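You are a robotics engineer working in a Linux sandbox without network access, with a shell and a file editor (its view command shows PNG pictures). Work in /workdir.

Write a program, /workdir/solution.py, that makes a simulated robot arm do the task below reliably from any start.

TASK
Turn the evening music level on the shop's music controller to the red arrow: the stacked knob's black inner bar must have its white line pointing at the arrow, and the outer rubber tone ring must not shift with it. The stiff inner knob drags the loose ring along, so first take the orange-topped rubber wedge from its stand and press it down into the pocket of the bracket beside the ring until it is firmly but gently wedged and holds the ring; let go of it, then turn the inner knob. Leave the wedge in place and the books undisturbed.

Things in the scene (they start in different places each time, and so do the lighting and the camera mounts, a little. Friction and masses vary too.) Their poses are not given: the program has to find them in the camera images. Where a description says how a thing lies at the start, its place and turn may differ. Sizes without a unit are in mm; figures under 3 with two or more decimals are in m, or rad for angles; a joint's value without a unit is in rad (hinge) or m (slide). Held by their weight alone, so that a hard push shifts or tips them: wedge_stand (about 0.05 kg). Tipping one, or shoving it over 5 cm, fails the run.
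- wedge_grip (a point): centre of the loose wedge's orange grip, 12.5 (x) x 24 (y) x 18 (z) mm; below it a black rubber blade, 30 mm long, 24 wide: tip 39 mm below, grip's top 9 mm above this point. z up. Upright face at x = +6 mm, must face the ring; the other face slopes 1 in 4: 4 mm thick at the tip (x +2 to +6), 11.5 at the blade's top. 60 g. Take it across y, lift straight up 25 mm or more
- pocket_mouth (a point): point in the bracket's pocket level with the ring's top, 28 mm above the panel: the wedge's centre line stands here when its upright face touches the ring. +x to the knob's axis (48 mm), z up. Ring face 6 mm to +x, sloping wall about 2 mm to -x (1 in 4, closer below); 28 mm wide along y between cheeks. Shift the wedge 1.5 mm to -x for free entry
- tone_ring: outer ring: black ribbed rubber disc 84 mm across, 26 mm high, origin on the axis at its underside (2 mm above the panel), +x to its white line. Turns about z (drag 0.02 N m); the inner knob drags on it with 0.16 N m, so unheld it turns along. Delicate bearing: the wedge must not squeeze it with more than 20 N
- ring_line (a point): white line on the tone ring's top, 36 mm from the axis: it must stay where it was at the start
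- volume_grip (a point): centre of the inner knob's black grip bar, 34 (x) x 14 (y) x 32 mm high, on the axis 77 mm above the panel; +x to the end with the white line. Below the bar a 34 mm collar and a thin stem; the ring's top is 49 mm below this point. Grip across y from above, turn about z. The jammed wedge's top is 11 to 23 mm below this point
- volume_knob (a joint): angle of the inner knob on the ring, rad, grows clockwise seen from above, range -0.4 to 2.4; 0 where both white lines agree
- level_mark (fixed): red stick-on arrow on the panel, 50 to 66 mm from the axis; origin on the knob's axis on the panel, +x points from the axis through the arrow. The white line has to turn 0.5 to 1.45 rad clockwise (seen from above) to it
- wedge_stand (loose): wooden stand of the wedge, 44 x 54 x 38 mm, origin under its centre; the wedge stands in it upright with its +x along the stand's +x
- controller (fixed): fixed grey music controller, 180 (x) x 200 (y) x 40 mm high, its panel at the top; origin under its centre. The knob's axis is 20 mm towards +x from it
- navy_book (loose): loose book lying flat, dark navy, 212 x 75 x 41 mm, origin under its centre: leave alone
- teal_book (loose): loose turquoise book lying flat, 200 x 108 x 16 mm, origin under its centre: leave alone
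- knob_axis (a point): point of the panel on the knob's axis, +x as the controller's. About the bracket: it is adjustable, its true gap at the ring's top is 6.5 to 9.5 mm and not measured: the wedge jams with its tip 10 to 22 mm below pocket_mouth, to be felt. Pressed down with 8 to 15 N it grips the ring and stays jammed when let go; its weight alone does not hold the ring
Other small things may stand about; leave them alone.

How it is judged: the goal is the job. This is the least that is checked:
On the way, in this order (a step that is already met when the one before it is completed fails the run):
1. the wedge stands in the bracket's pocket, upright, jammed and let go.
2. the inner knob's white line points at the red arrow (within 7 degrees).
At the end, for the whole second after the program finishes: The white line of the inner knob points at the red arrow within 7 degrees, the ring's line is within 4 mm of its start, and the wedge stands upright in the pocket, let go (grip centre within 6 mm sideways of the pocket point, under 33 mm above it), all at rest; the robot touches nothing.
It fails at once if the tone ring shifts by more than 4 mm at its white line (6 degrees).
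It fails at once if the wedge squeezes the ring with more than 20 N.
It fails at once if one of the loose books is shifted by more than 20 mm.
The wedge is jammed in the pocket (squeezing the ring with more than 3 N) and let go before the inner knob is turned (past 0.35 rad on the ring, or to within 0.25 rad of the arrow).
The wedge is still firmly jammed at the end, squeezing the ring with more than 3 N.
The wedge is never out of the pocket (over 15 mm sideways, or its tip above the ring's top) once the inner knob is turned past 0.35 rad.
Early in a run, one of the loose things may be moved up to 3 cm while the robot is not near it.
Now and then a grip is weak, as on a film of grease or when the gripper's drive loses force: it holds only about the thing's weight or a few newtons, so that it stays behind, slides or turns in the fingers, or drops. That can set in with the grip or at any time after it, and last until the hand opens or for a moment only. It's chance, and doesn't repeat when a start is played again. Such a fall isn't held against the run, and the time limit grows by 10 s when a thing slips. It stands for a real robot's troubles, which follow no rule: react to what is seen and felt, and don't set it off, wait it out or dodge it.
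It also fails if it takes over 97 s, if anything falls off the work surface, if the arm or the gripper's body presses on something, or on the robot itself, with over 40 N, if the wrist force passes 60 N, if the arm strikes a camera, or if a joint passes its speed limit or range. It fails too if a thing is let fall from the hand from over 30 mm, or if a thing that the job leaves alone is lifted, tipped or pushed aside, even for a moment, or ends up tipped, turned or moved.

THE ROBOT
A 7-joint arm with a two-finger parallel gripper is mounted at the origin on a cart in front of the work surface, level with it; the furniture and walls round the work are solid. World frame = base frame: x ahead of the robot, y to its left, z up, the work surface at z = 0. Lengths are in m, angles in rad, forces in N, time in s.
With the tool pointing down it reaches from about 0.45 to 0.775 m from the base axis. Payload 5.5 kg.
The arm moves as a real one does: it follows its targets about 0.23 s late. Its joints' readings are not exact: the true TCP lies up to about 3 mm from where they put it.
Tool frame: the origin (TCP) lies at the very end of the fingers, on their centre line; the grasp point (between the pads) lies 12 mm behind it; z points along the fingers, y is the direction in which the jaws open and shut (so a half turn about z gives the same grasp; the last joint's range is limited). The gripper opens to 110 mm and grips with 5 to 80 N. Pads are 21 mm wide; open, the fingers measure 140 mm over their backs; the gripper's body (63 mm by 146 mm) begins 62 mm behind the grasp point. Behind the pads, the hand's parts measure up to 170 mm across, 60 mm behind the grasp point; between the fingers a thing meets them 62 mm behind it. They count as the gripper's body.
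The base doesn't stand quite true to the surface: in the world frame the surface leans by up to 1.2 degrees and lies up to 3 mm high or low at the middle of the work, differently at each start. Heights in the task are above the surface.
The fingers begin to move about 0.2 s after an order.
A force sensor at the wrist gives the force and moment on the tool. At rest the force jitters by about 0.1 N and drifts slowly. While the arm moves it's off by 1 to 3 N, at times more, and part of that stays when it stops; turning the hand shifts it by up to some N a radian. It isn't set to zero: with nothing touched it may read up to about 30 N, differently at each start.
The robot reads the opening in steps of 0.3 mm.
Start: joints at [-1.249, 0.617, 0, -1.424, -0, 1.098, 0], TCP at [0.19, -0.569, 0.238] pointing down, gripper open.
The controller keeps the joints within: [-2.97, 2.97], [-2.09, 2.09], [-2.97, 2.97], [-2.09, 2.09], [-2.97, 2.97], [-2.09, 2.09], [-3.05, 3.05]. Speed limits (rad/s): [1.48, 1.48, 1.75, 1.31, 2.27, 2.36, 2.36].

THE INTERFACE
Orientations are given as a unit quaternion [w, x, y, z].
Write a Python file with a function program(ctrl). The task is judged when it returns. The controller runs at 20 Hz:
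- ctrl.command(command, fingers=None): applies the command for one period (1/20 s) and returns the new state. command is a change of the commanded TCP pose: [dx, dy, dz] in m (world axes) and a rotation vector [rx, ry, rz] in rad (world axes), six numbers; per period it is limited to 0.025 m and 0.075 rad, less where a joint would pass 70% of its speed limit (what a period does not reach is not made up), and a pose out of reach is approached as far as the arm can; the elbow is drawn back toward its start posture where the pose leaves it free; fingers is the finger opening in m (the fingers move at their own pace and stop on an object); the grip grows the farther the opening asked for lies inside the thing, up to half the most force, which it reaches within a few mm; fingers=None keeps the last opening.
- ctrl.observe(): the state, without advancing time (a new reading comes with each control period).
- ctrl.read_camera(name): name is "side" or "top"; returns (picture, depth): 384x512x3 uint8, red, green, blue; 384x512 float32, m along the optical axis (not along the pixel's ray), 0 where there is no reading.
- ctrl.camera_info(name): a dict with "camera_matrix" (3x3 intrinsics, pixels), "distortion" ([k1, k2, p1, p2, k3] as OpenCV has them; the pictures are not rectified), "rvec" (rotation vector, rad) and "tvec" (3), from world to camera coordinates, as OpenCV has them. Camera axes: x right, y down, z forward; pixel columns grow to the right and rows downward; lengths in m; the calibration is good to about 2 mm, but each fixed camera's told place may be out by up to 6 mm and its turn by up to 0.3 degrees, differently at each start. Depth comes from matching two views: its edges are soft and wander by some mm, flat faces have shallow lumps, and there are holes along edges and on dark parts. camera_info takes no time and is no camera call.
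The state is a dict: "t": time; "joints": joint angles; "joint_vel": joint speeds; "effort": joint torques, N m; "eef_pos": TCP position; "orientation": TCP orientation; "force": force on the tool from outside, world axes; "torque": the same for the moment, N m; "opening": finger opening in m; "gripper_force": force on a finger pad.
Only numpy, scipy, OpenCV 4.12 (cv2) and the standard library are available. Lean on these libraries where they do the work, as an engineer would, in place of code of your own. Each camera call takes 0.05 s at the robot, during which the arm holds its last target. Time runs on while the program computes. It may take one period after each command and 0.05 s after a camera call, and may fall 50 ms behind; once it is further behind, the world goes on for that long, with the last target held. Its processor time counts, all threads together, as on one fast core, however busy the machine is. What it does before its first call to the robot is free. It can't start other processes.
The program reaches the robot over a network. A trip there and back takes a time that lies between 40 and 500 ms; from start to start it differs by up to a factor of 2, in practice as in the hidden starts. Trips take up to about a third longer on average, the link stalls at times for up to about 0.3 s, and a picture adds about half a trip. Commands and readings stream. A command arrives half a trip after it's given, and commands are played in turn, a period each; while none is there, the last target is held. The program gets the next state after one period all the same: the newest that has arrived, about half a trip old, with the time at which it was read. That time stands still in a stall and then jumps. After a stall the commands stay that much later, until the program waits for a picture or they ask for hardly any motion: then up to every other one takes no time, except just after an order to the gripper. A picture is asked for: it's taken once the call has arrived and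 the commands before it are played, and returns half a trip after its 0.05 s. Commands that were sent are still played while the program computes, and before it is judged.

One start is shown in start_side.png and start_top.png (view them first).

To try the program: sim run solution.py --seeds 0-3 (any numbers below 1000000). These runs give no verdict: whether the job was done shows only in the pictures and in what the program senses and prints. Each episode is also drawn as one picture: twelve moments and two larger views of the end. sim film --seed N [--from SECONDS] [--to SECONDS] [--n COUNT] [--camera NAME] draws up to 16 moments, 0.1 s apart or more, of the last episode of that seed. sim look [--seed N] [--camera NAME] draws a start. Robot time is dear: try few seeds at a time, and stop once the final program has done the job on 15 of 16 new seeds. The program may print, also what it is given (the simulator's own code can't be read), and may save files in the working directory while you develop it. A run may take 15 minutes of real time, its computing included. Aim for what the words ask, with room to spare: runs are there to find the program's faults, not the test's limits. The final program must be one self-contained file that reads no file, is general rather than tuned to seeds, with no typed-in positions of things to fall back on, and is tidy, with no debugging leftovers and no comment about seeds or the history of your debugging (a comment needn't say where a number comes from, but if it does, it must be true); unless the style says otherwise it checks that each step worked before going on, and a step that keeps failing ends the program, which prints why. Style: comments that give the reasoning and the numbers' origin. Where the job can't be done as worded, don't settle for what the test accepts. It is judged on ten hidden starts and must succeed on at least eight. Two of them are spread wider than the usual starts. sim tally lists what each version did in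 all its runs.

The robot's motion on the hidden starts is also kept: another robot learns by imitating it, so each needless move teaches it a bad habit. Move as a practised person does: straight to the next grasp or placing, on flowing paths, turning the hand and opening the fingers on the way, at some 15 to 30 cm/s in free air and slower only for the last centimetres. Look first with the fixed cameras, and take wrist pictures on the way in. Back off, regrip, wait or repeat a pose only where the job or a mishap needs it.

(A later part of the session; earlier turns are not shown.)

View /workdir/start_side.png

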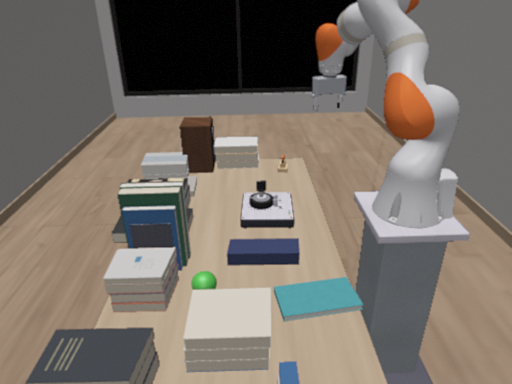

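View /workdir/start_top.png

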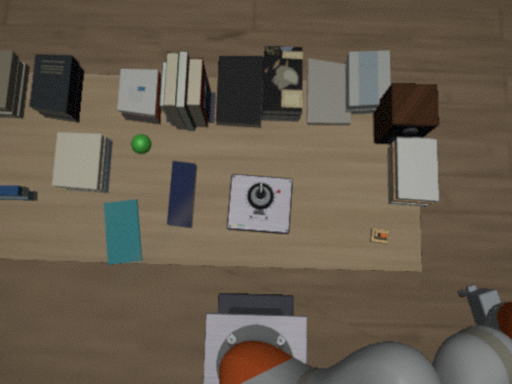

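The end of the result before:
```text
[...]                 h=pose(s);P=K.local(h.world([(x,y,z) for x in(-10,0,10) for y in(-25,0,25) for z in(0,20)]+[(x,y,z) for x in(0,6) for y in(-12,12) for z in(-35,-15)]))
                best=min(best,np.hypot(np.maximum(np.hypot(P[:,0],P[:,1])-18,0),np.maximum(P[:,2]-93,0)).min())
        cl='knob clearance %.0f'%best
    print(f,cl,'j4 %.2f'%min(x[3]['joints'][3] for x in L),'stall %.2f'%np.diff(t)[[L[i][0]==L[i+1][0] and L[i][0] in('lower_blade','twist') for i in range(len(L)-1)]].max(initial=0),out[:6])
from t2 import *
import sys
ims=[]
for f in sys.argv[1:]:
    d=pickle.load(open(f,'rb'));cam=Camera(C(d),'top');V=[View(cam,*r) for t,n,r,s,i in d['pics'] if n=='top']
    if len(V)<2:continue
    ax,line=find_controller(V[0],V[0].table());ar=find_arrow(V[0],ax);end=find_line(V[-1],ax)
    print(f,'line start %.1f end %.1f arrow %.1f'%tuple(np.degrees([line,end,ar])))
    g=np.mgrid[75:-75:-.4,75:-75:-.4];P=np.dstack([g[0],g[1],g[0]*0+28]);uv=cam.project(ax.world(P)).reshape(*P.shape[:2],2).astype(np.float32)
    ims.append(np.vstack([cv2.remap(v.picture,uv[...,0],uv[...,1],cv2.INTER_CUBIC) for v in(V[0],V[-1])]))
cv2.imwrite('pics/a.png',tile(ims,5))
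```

```bash
cd /workdir && cat devlog.py devmain.py v5.py t2.py; sim tally | tail -30; ls data | tr '\n' ' '
```

View /workdir/start_side.png

View /workdir/start_top.png

```text
import pickle as _pk, os as _os
class Rec:
    def __init__(s,c): s.c=c;s.log=[];s.pics=[];s.notes={};s.tag='';s.info={n:c.camera_info(n) for n in('top','side')};s.cmd=np.r_[c.observe()['eef_pos']*1e3,0,0,0];s.f=None;s.name='/workdir/data/%s_%.1f.pkl'%(TAG,abs(s.info['top']['tvec'][1]*1e4))
    def camera_info(s,n): return s.c.camera_info(n)
    def observe(s): return s.c.observe()
    def command(s,d,fingers=None):
        s.mark();st=s.c.command(d,fingers);s.cmd=s.cmd+np.array(d)*[1e3,1e3,1e3,1,1,1]
        if fingers is not None:s.f=fingers*1e3
        s.log.append((s.tag,s.cmd,s.f,st));return st
    def read_camera(s,n):
        s.mark();r=s.c.read_camera(n);s.pics.append((s.tag,n,r,s.c.observe(),len(s.log)));return r
    def save(s): _pk.dump(dict(info=s.info,log=s.log,pics=s.pics,notes=s.notes),open(s.name,'wb'));return s.name
    def mark(s):
        import sys;f=sys._getframe(2)
        while f and type(f.f_locals.get('self')).__name__!='Job':f=f.f_back
        s.tag=f.f_code.co_name if f else 'dev'
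def DEVHOOK(j,tare):
    if not STOPTEST:return
    arm,axis=j.arm,j.axis();spot=axis.local(arm.target.p)
    for yaw, spin in ((-2.2, 1.0), (-2.75, .3)):
        for pose in arm.path(axis.at(z=71, yaw=yaw), spin=spin):
            force = (arm.wrench - tare)[:3] @ axis.R
            spot[:2] += 0.3 * (axis.local(arm.pose.p) + force / 25 - spot)[:2]
            arm.step(Frame(pose.R, axis.world(spot)))
    arm.hold(.5);raise Failure('tested')
def program(c):
    np.set_printoptions(precision=2,suppress=True,linewidth=160)
    c=Rec(c);j=Job(c)
    try:
        j.run()
        a=j.arm;a.move(Frame(a.target.R,[500,-300 ,250]),speed=400);a.hold(.3);j.top.look()
    except Failure as e: print('FAIL',e)
    finally: print(c.save())
import pickle,numpy as np,sys
np.set_printoptions(precision=2,suppress=True,linewidth=200)
d=pickle.load(open(sys.argv[1],'rb'));every=dict(a.split('=') for a in sys.argv[2:]);last=None
m=d['notes'].get('mouth',np.zeros(3));R=d['notes'].get('R',np.eye(3))
for i,(tag,c,f,s) in enumerate(d['log']):
    w=np.r_[s['force']@R,s['torque']@R*100]
    if tag!=last and tag in('close_on','lower_blade','push_down','twist') or i==0:w0=np.mean([np.r_[x[3]['force']@R,x[3]['torque']@R*100] for x in d['log'][max(i-4,0):i+2]],0)
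    last=tag
    if tag in every and i%int(every[tag])==0:print(tag,'%.2f'%s['t'],(c[:3]-m)@R,'%.2f'%c[5],(s['eef_pos']*1e3-m)@R,(w-w0)[:3],np.round((w-w0)[3:],1),f and round(f,1),'%.1f %.2f'%(s['opening']*1e3,s['gripper_force']))
from base import *
from fit0 import tile
import pickle,glob
np.set_printoptions(precision=2,suppress=True,linewidth=160)
class C:
    def __init__(s,d):s.d=d
    def camera_info(s,n):return s.d['info'][n]
    def read_camera(s,n):return s.d[n][0]
def show(pa,shape,fr):
    r=pa.difference(shape,fr).reshape(-1,3);o=pa.picture*.3;o[pa.mask]=pa.picture[pa.mask]-r;d=o*0;d[pa.mask]=128+3*r
    return cv2.resize(np.hstack([pa.picture,o,d]),None,fx=10,fy=10,interpolation=0)
def pose(s):return Frame(Rotation.from_quat(s['orientation'],scalar_first=True).as_matrix()@FLIP,s['eef_pos']*1e3)
if __name__=='__main__':
  d=pickle.load(open(glob.glob('data/e2*')[0],'rb'));cam=Camera(C(d),'side');V=[(t,View(cam,*r),s) for t,n,r,s,i in d['pics'] if n=='side'];ims=[]
  for t,v,s in V[2:4]:
    h=pose(s);p,e=find_hand(v,V[0][1],h.shifted([7,-4,-11]),24,4);h=Frame(h.R,p)
    sh=lambda q:hand_shape(24,placed(wedge_shape(),x=q[0],z=q[1],pitch=q[2]))
    pa=Patch(v,placed(wedge_shape(),z=6),h,4,V[0][1])
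    for q0 in([0,6,0],[0,6,-.1],[0,9,-.1]):
        q,e=refine(lambda q:pa.difference(sh(q),h),q0,[1.5,1.5,.05]);print(t,q,e,h.local(h.at(q[0],0,q[1],pitch=q[2]).world([6,0,-39])))
    ims.append(show(pa,sh(q),h))
  O=[]
  for k in range(6):
    c=C(pickle.load(open(f'data/s{k}.pkl','rb')));top,side=Camera(c,'top'),Camera(c,'side')
    vt,vs=top.look(),side.look();Tt,Ts=vt.table(),vs.table();w=find_wedge(vt,Tt)
    w2,e=fit_on_table(vs,STAND,Ts.at(*Ts.local(w.p)[:2],56,w.yaw),[(x,y,0) for x in range(-9,10,3) for y in range(-15,16,5)],yaw_step=.06)
    O+=[[Patch(vt,STAND,w),w],[Patch(vs,STAND,w2),w2]]
  def st(g):return box(-21,23,-27,27,-56,g[0]-56)+box(g[1],g[2],-g[3],g[3],g[0]-56,g[4]-56)+placed(wedge_shape(hidden=g[8]),x=g[5],z=g[6],pitch=g[7])
  g=[16,-11.5,11.5,18.6,33,0,0,0,16]
  for it in range(6):
    g,e=refine(lambda g:np.concatenate([pa.difference(st(g),f) for pa,f in O]),g,[1.5]*7+[.05,2]);print(g,e)
    for o in O:
        s,e=refine(lambda s:o[0].difference(st(g),o[1].at(s[0],s[1],yaw=s[2])),[0,0,0],[1.5,1.5,.06]);o[1]=o[1].at(s[0],s[1],yaw=s[2])
  for pa,f in O[1::2]:
    print(refine(lambda s:pa.difference(st(g+np.r_[[0]*5,s[:3],0]),f.at(*s[3:5])),[0]*5,[1.5,1.5,.05,1.5,1.5]));ims.append(show(pa,st(g),f))
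  cv2.imwrite('pics/a.png',tile(ims,2))
versions 1-1: 6 runs
version 2, exp1.py: 2 runs, on seeds 0,2; peak wrist force 60 N, highest fall 0 mm, largest shift of a thing to be left alone 0 mm
version 3, exp1.py: 1 runs, on seeds 2; peak wrist force 24 N, highest fall 0 mm, largest shift of a thing to be left alone 0 mm
version 4, e2.py: 1 runs, on seeds 2; peak wrist force 12 N, highest fall 16 mm, largest shift of a thing to be left alone 1 mm
version 5, e3.py: 3 runs, on seeds 0-2; peak wrist force 12 N, highest fall 0 mm, largest shift of a thing to be left alone 2 mm
version 6, e4.py: 2 runs, on seeds 0-1; peak wrist force 14 N, highest fall 0 mm, largest shift of a thing to be left alone 1 mm
version 7, e5.py: 2 runs, on seeds 0-1; peak wrist force 15 N, highest fall 0 mm, largest shift of a thing to be left alone 2 mm
version 8, dev.py: 4 runs, on seeds 0-3; peak wrist force 17 N, highest fall 0 mm, largest shift of a thing to be left alone 1 mm
version 9, dev.py: 1 runs, on seeds 0; peak wrist force 10 N, highest fall 0 mm, largest shift of a thing to be left alone 1 mm
version 10, dev.py: 1 runs, on seeds 1; peak wrist force 12 N, highest fall 0 mm, largest shift of a thing to be left alone 0 mm
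version 11, dev.py: 1 runs, on seeds 2; peak wrist force 16 N, highest fall 0 mm, largest shift of a thing to be left alone 1 mm
version 12, dev.py: 1 runs, on seeds 3; peak wrist force 14 N, highest fall 0 mm, largest shift of a thing to be left alone 0 mm
version 13, dev.py: 12 runs, on seeds 10-21; peak wrist force 17 N, highest fall 1 mm, largest shift of a thing to be left alone 3 mm
The program as it stands hasn't run.
e1_554.pkl e2_5488.7.pkl e3_5330.3.pkl e3_5488.7.pkl e3_5653.5.pkl e4_5330.3.pkl e4_5653.5.pkl e5_5330.3.pkl e5_5653.5.pkl e6_5330.3.pkl e6_5441.2.pkl e6_5488.7.pkl e6_5653.5.pkl e7_5330.3.pkl e7_5441.2.pkl e7_5488.7.pkl e7_5653.5.pkl e8_5344.4.pkl e8_5414.8.pkl e8_5456.3.pkl e8_5491.6.pkl e8_5506.6.pkl e8_5512.3.pkl e8_5520.6.pkl e8_5521.0.pkl e8_5583.8.pkl e8_5618.4.pkl e8_5642.4.pkl e8_5775.9.pkl s0.pkl s1.pkl s2.pkl s3.pkl s4.pkl s5.pkl
```

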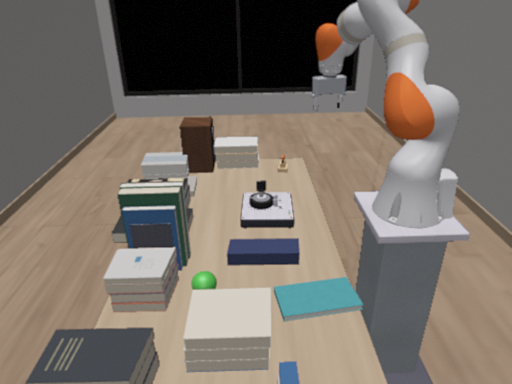

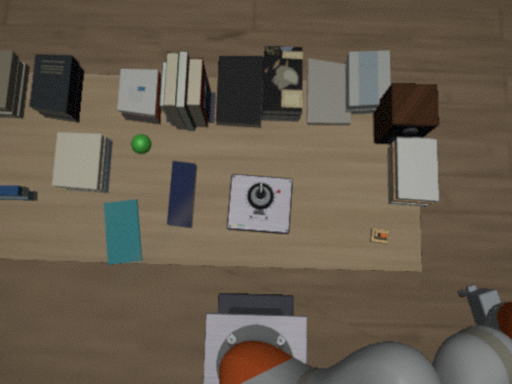

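```bash
cd /workdir && export OMP_NUM_THREADS=1; cat o8.txt | head -150; cat tz.py; python3 - <<'E'
import pickle,glob,itertools
for f in sorted(glob.glob('data/e8*')):
    L=pickle.load(open(f,'rb'))['log']
    print(f,[(k,round(len(list(g))*.05,1)) for k,g in itertools.groupby(x[0] for x in L)])
E
```

```text
seed 10: ran (30.28 s, 0.55 s of it while the program computed)
  peaks (forces smoothed over 0.04 s; joint_speed as a share of its limit): {'wrist_N': 14.94, 'joint_speed': 0.37}
  printed:
      0.0 s  the knob has to turn 56 degrees
      0.0 s  axis [630.78 -87.37  41.14] -0.18 wedge [405.89 227.64  66.32] 0.44 line -0.17
      5.9 s  hand [ 2.26  3.29 -3.13] vs guess [ 1.09  1.76 -0.36] misfit 1.0
      5.9 s  stand change 0.15 [-2.51 -0.12 -0.45] 1.6
      8.1 s  grasp offset -0.12 opening 23.6 grip 38.3
     11.1 s  hand [ 1.81  2.42 -4.59] vs guess [-1.01 -0.91 -1.35] misfit 0.7
     11.1 s  held [-0.71  0.    5.58] tip [  6.99   0.   -33.13] pitch -0.044 fused [  7.09  -0.01 -33.89]
     15.6 s  cheek [-0.03  2.49 -6.51]
     18.5 s  stop at [  1.39   2.23 -15.77] force [ 0.53 -1.85  5.44]
     20.4 s  pressed the wedge home with 13.5 N
     20.4 s  at [-0.09 -0.14 -0.18] force [ 0.03  0.06 13.67]
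     21.6 s  wedge off 1.6 n 16
     23.2 s  bar opening 13.9 grip 39.4
     25.1 s  the bar points at the arrow, within 0.8 degrees by the hand's angle
     25.1 s  AXIS ERROR [ 0.21  0.29 70.98] opening 13.9 lag 0.002
     26.2 s  wedge off 1.6 n 16
     26.2 s  done
    /workdir/data/e8_5512.3.pkl
seed 11: ran (31.77 s, 0.53 s of it while the program computed)
  peaks (forces smoothed over 0.04 s; joint_speed as a share of its limit): {'wrist_N': 14.14, 'joint_speed': 0.35}
  printed:
      0.0 s  the knob has to turn 57 degrees
      0.0 s  axis [590.72 -76.98  34.62] -0.24 wedge [511.26 219.06  50.  ] -0.39 line -0.10
      5.7 s  hand [ 9.93 -1.26  2.74] vs guess [ 1.98 -1.75 -0.5 ] misfit 1.4
      5.7 s  stand change 0.50 [ 0.72 -3.62  0.37] 1.9
      7.8 s  grasp offset -0.54 opening 23.6 grip 40.0
     10.4 s  hand [10.51  0.04  2.48] vs guess [-0.31  0.71 -0.71] misfit 1.5
     10.4 s  held [-0.63  0.    4.53] tip [  7.76   0.   -34.03] pitch -0.061 fused [  7.66  -0.   -34.27]
     15.0 s  cheek [-0.02  3.42 -6.52]
     18.5 s  stop at [  0.88   3.2  -20.14] force [ 0.35 -1.68  4.24]
     22.3 s  pressed the wedge home with 13.6 N
     22.3 s  at [-0.05 -0.14 -0.47] force [-0.29 -0.06 13.79]
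     23.5 s  wedge off 3.0 n 23
     24.9 s  bar opening 14.5 grip 28.5
     26.7 s  the bar points at the arrow, within 0.8 degrees by the hand's angle
     26.7 s  AXIS ERROR [-0.17 -0.41 70.97] opening 14.2 lag 0.016
     27.9 s  wedge off 2.3 n 22
     27.9 s  done
    /workdir/data/e8_5618.4.pkl
seed 12: ran (26.87 s, 0.47 s of it while the program computed)
  peaks (forces smoothed over 0.04 s; joint_speed as a share of its limit): {'wrist_N': 13.6, 'joint_speed': 0.5}
  printed:
      0.0 s  the knob has to turn 64 degrees
      0.0 s  axis [492.42 -41.57  39.47] -0.16 wedge [ 572.8  -229.47   59.65] 0.64 line 0.04
      4.2 s  hand [4.6  3.53 3.21] vs guess [2.56 4.16 0.18] misfit 2.9
      4.2 s  stand change 0.18 [ 1.2  -0.67  0.1 ] 2.6
      6.3 s  grasp offset 1.37 opening 23.6 grip 40.0
      8.8 s  hand [ 4.66 -0.94  1.12] vs guess [ 0.44 -2.35 -1.16] misfit 3.2
      8.8 s  held [1.18 0.   8.  ] tip [ 10.18   0.   -30.42] pitch -0.077 fused [ 10.    -0.03 -32.8 ]
     12.7 s  cheek [-0.03  1.62 -6.4 ]
     15.4 s  stop at [  1.57   1.55 -16.54] force [0.39 0.21 3.45]
     17.3 s  pressed the wedge home with 13.5 N
     17.3 s  at [-0.09  0.01 -0.45] force [ 0.68 -0.   13.92]
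     18.5 s  wedge off 0.6 n 16
     19.9 s  bar opening 14.5 grip 35.4
     21.9 s  the bar points at the arrow, within 0.8 degrees by the hand's angle
     21.9 s  AXIS ERROR [ 0.05  0.66 70.99] opening 14.2 lag 0.016
     23.0 s  wedge off 0.2 n 17
     23.0 s  done
    /workdir/data/e8_5521.0.pkl
seed 13: ran (33.35 s, 0.6 s of it while the program computed)
  peaks (forces smoothed over 0.04 s; joint_speed as a share of its limit): {'wrist_N': 14.34, 'joint_speed': 0.41}
  printed:
      0.0 s  the knob has to turn 54 degrees
      0.0 s  axis [623.3   47.65  45.48] -0.12 wedge [470.57 284.79  65.97] -0.01 line -0.02
      6.2 s  hand [-0.2  -2.61  2.37] vs guess [ 4.51 -1.7   3.23] misfit 1.2
      6.2 s  stand change 0.08 [-0.06 -0.5   0.74] 3.7
      8.4 s  grasp offset -0.47 opening 23.6 grip 40.0
     11.0 s  hand [-1.01 -2.59  1.83] vs guess [-0.45 -0.03 -0.26] misfit 1.9
     11.0 s  held [-0.03  0.    7.04] tip [  6.76   0.   -31.83] pitch -0.020 fused [  7.08  -0.02 -33.38]
     15.7 s  cheek [-0.03  2.88 -6.52]
     19.3 s  stop at [  1.44   2.62 -18.9 ] force [ 1.52 -2.39  5.8 ]
     23.4 s  pressed the wedge home with 13.4 N
     23.4 s  at [-0.04 -0.06 -0.5 ] force [-0.17  0.03 13.61]
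     24.6 s  wedge off 3.3 n 24
     26.1 s  bar opening 14.5 grip 38.1
     27.9 s  the bar points at the arrow, within 0.8 degrees by the hand's angle
     27.9 s  AXIS ERROR [ 0.24  0.45 70.99] opening 14.5 lag 0.029
     29.1 s  wedge off 3.3 n 24
     29.1 s  done
    /workdir/data/e8_5456.3.pkl
seed 14: ran (25.88 s, 0.56 s of it while the program computed)
  peaks (forces smoothed over 0.04 s; joint_speed as a share of its limit): {'wrist_N': 15.87, 'joint_speed': 0.46}
  printed:
      0.0 s  the knob has to turn 61 degrees
      0.0 s  axis [517.41  73.05  38.89] 0.18 wedge [ 603.75 -202.83   59.79] 0.64 line -0.20
      4.3 s  hand [ 6.69 -6.26 -3.07] vs guess [ 2.41 -2.69 -1.06] misfit 1.7
      4.3 s  stand change 0.29 [-0.41 -1.98 -0.24] 1.6
      6.4 s  grasp offset 0.75 opening 23.6 grip 40.0
      9.1 s  hand [ 6.52 -6.38 -3.71] vs guess [ 0.29 -0.13 -0.71] misfit 1.9
      9.1 s  held [0.38 0.   7.11] tip [  7.73   0.   -31.65] pitch -0.035 fused [  7.69  -0.02 -33.35]
     12.8 s  cheek [-0.02  1.59 -6.39]
     14.8 s  stop at [  1.03   1.49 -13.86] force [ 1.3  -0.03  4.77]
     16.3 s  pressed the wedge home with 13.7 N
     16.3 s  at [-0.07  0.01 -0.29] force [ 0.18 -0.04 14.62]
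     17.5 s  wedge off 0.5 n 23
     18.8 s  bar opening 14.2 grip 39.1
     20.7 s  the bar points at the arrow, within 1.0 degrees by the hand's angle
     20.7 s  AXIS ERROR [-0.02  0.11 70.97] opening 14.2 lag 0.016
     21.9 s  wedge off 0.5 n 23
     21.9 s  done
    /workdir/data/e8_5642.4.pkl
seed 15: ran (30.32 s, 0.51 s of it while the program computed)
  peaks (forces smoothed over 0.04 s; joint_speed as a share of its limit): {'wrist_N': 16.64, 'joint_speed': 0.4}
  printed:
      0.0 s  the knob has to turn 43 degrees
      0.0 s  axis [531.    -4.64  37.26] -0.23 wedge [452.75 332.53  60.92] -0.42 line -0.21
      6.3 s  hand [ 0.85  1.29 -4.66] vs guess [ 1.69  0.86 -2.63] misfit 1.2
      6.3 s  stand change 0.40 [ 1.37 -1.11 -0.42] 4.0
      8.5 s  grasp offset -0.19 opening 23.6 grip 29.5
     11.3 s  hand [-0.08  2.48 -4.3 ] vs guess [-0.5   0.99  0.08] misfit 2.2
     11.3 s  held [-0.49  0.    6.84] tip [  7.43   0.   -31.81] pitch -0.049 fused [  7.48  -0.02 -33.41]
     16.5 s  cheek [-0.03  3.83 -6.52]
     19.0 s  stop at [  0.78   3.75 -14.17] force [ 0.82 -0.14  3.35]
     20.6 s  pressed the wedge home with 14.1 N
     20.6 s  at [-0.07 -0.03 -0.25] force [-0.46  0.15 15.76]
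     21.8 s  wedge off 0.8 n 23
     23.4 s  bar opening 13.9 grip 39.7
     25.0 s  the bar points at the arrow, within 0.9 degrees by the hand's angle
     25.0 s  AXIS ERROR [ 0.08  0.4  70.99] opening 13.9 lag 0.002
     26.1 s  wedge off 0.8 n 23
     26.1 s  done
    /workdir/data/e8_5520.6.pkl
seed 16: ran (29.25 s, 0.42 s of it while the program computed)
  peaks (forces smoothed over 0.04 s; joint_speed as a share of its limit): {'wrist_N': 14.07, 'joint_speed': 0.37}
  printed:
      0.0 s  the knob has to turn 53 degrees
      0.0 s  axis [650.74 -97.76  46.87] -0.08 wedge [396.24 310.74  61.72] 0.09 line -0.09
      5.9 s  hand [ 5.34 -4.47 -0.97] vs guess [ 1.08 -3.99  1.88] misfit 2.2
      5.9 s  stand change 0.79 [-0.42  2.69 -0.67] 3.9
      8.1 s  grasp offset 2.76 opening 23.6 grip 39.3
     11.3 s  hand [ 4.65 -5.74 -0.79] vs guess [-1.16 -0.9   0.3 ] misfit 1.4
     11.3 s  held [0.43 0.   8.94] tip [  8.08   0.   -29.77] pitch -0.042 fused [  7.84  -0.03 -32.56]
     15.9 s  cheek [ 0.14  3.27 -6.46]
     18.1 s  stop at [  1.99   3.17 -13.85] force [0.77 0.06 4.4 ]
     19.9 s  pressed the wedge home with 13.6 N
     19.9 s  at [-0.09  0.03 -0.18] force [-0.01 -0.04 14.01]
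     21.1 s  wedge off 4.2 n 24
     22.5 s  bar opening 14.5 grip 35.6
     24.2 s  the bar points at the arrow, within 0.8 degrees by the hand's angle
     24.2 s  AXIS ERROR [ 0.33  0.99 71.  ] opening 14.2 lag 0.016
     25.4 s  wedge off 4.2 n 24
     25.4 s  done
    /workdir/data/e8_5414.8.pkl
seed 17: ran (27.7 s, 0.53 s of it while the program computed)
  peaks (forces smoothed over 0.04 s; joint_speed as a share of its limit): {'wrist_N': 16.37, 'joint_speed': 0.42}
  printed:
import pickle,numpy as np,sys
from scipy.spatial.transform import Rotation as R
np.set_printoptions(linewidth=250)
for f in sys.argv[1:]:
    d=pickle.load(open(f,'rb'));L=d['log'];k=[s['torque'][2] for t,c,_,s in L if t=='turn_knob']
    if not k:continue
    t0=np.mean(k[-2:] if 0 else [s['torque'][2] for t,c,_,s in L[:[x[0] for x in L].index('twist')]][-16:-10]);print(f)
    for tag,n in(('twist',2),('turn_knob',2)):
        print(' ',tag,np.round([100*(s['torque'][2]-t0) for t,c,_,s in L if t==tag][::n]).astype(int))
    print('  open',np.round([1e3*s['opening'] for t,c,_,s in L if t=='twist'][::4],1))
data/e8_5344.4.pkl [('reach_for_wedge', 2.7), ('look_at_hand', 0.4), ('take_wedge', 0.9), ('close_on', 1.2), ('take_wedge', 1.6), ('look_at_hand', 0.4), ('seat_wedge', 1.0), ('lower_blade', 6.7), ('regrip', 0.9), ('push_down', 0.7), ('press_wedge', 0.3), ('turn_knob', 1.0), ('close_on', 1.0), ('twist', 1.8), ('turn_knob', 1.2), ('dev', 2.0)]
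data/e8_5414.8.pkl [('reach_for_wedge', 4.5), ('look_at_hand', 0.4), ('take_wedge', 0.9), ('close_on', 1.1), ('take_wedge', 2.6), ('look_at_hand', 0.4), ('seat_wedge', 1.0), ('lower_blade', 5.8), ('regrip', 0.9), ('push_down', 1.0), ('press_wedge', 0.3), ('turn_knob', 1.0), ('close_on', 1.0), ('twist', 1.8), ('turn_knob', 1.2), ('dev', 1.9)]
data/e8_5456.3.pkl [('reach_for_wedge', 4.4), ('look_at_hand', 0.4), ('take_wedge', 0.9), ('close_on', 1.2), ('take_wedge', 1.9), ('look_at_hand', 0.4), ('seat_wedge', 1.0), ('lower_blade', 7.4), ('regrip', 0.9), ('push_down', 3.2), ('press_wedge', 0.3), ('turn_knob', 1.0), ('close_on', 1.0), ('twist', 1.9), ('turn_knob', 1.2), ('dev', 2.1)]
data/e8_5491.6.pkl [('reach_for_wedge', 4.1), ('look_at_hand', 0.4), ('take_wedge', 0.9), ('close_on', 1.1), ('take_wedge', 1.8), ('look_at_hand', 0.4), ('seat_wedge', 0.9), ('lower_blade', 5.4), ('regrip', 0.9), ('push_down', 1.1), ('press_wedge', 0.3), ('turn_knob', 1.0), ('close_on', 1.0), ('twist', 2.1), ('turn_knob', 1.2), ('dev', 2.1)]
data/e8_5506.6.pkl [('reach_for_wedge', 2.7), ('look_at_hand', 0.4), ('take_wedge', 0.9), ('close_on', 1.2), ('take_wedge', 1.7), ('look_at_hand', 0.4), ('seat_wedge', 0.9), ('lower_blade', 5.0), ('regrip', 1.0), ('push_down', 0.8), ('press_wedge', 0.3), ('turn_knob', 1.0), ('close_on', 1.1), ('twist', 1.6), ('turn_knob', 1.2), ('dev', 2.0)]
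data/e8_5512.3.pkl [('reach_for_wedge', 4.2), ('look_at_hand', 0.4), ('take_wedge', 0.9), ('close_on', 1.2), ('take_wedge', 2.2), ('look_at_hand', 0.4), ('seat_wedge', 0.9), ('lower_blade', 6.5), ('regrip', 1.0), ('push_down', 1.0), ('press_wedge', 0.3), ('turn_knob', 1.0), ('close_on', 1.1), ('twist', 1.9), ('turn_knob', 1.2), ('dev', 1.9)]
data/e8_5520.6.pkl [('reach_for_wedge', 4.6), ('look_at_hand', 0.4), ('take_wedge', 0.9), ('close_on', 1.2), ('take_wedge', 2.1), ('look_at_hand', 0.4), ('seat_wedge', 1.0), ('lower_blade', 6.6), ('regrip', 1.0), ('push_down', 0.7), ('press_wedge', 0.3), ('turn_knob', 1.0), ('close_on', 1.1), ('twist', 1.6), ('turn_knob', 1.2), ('dev', 2.0)]
data/e8_5521.0.pkl [('reach_for_wedge', 2.8), ('look_at_hand', 0.4), ('take_wedge', 0.9), ('close_on', 1.1), ('take_wedge', 1.8), ('look_at_hand', 0.4), ('seat_wedge', 1.0), ('lower_blade', 5.6), ('regrip', 0.9), ('push_down', 1.0), ('press_wedge', 0.3), ('turn_knob', 1.0), ('close_on', 1.0), ('twist', 2.0), ('turn_knob', 1.2), ('dev', 1.9)]
data/e8_5583.8.pkl [('reach_for_wedge', 4.1), ('look_at_hand', 0.4), ('take_wedge', 0.9), ('close_on', 1.1), ('take_wedge', 1.8), ('look_at_hand', 0.4), ('seat_wedge', 1.0), ('lower_blade', 5.5), ('regrip', 0.9), ('push_down', 1.6), ('press_wedge', 0.3), ('turn_knob', 1.0), ('close_on', 1.0), ('twist', 1.9), ('turn_knob', 1.2), ('dev', 1.9)]
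data/e8_5618.4.pkl [('reach_for_wedge', 4.2), ('look_at_hand', 0.4), ('take_wedge', 0.9), ('close_on', 1.1), ('take_wedge', 2.0), ('look_at_hand', 0.4), ('seat_wedge', 0.9), ('lower_blade', 7.1), ('regrip', 0.9), ('push_down', 2.9), ('press_wedge', 0.3), ('turn_knob', 1.0), ('close_on', 1.0), ('twist', 1.9), ('turn_knob', 1.2), ('dev', 1.9)]
data/e8_5642.4.pkl [('reach_for_wedge', 2.9), ('look_at_hand', 0.4), ('take_wedge', 0.9), ('close_on', 1.1), ('take_wedge', 2.0), ('look_at_hand', 0.4), ('seat_wedge', 0.9), ('lower_blade', 4.8), ('regrip', 0.9), ('push_down', 0.7), ('press_wedge', 0.3), ('turn_knob', 1.0), ('close_on', 1.0), ('twist', 1.9), ('turn_knob', 1.2), ('dev', 2.1)]
data/e8_5775.9.pkl [('reach_for_wedge', 2.6), ('look_at_hand', 0.4), ('take_wedge', 0.9), ('close_on', 1.1), ('take_wedge', 2.2), ('look_at_hand', 0.4), ('seat_wedge', 0.9), ('lower_blade', 4.7), ('regrip', 0.9), ('push_down', 0.8), ('press_wedge', 0.3), ('turn_knob', 1.0), ('close_on', 0.9), ('twist', 1.6), ('turn_knob', 1.2), ('dev', 2.1)]
```

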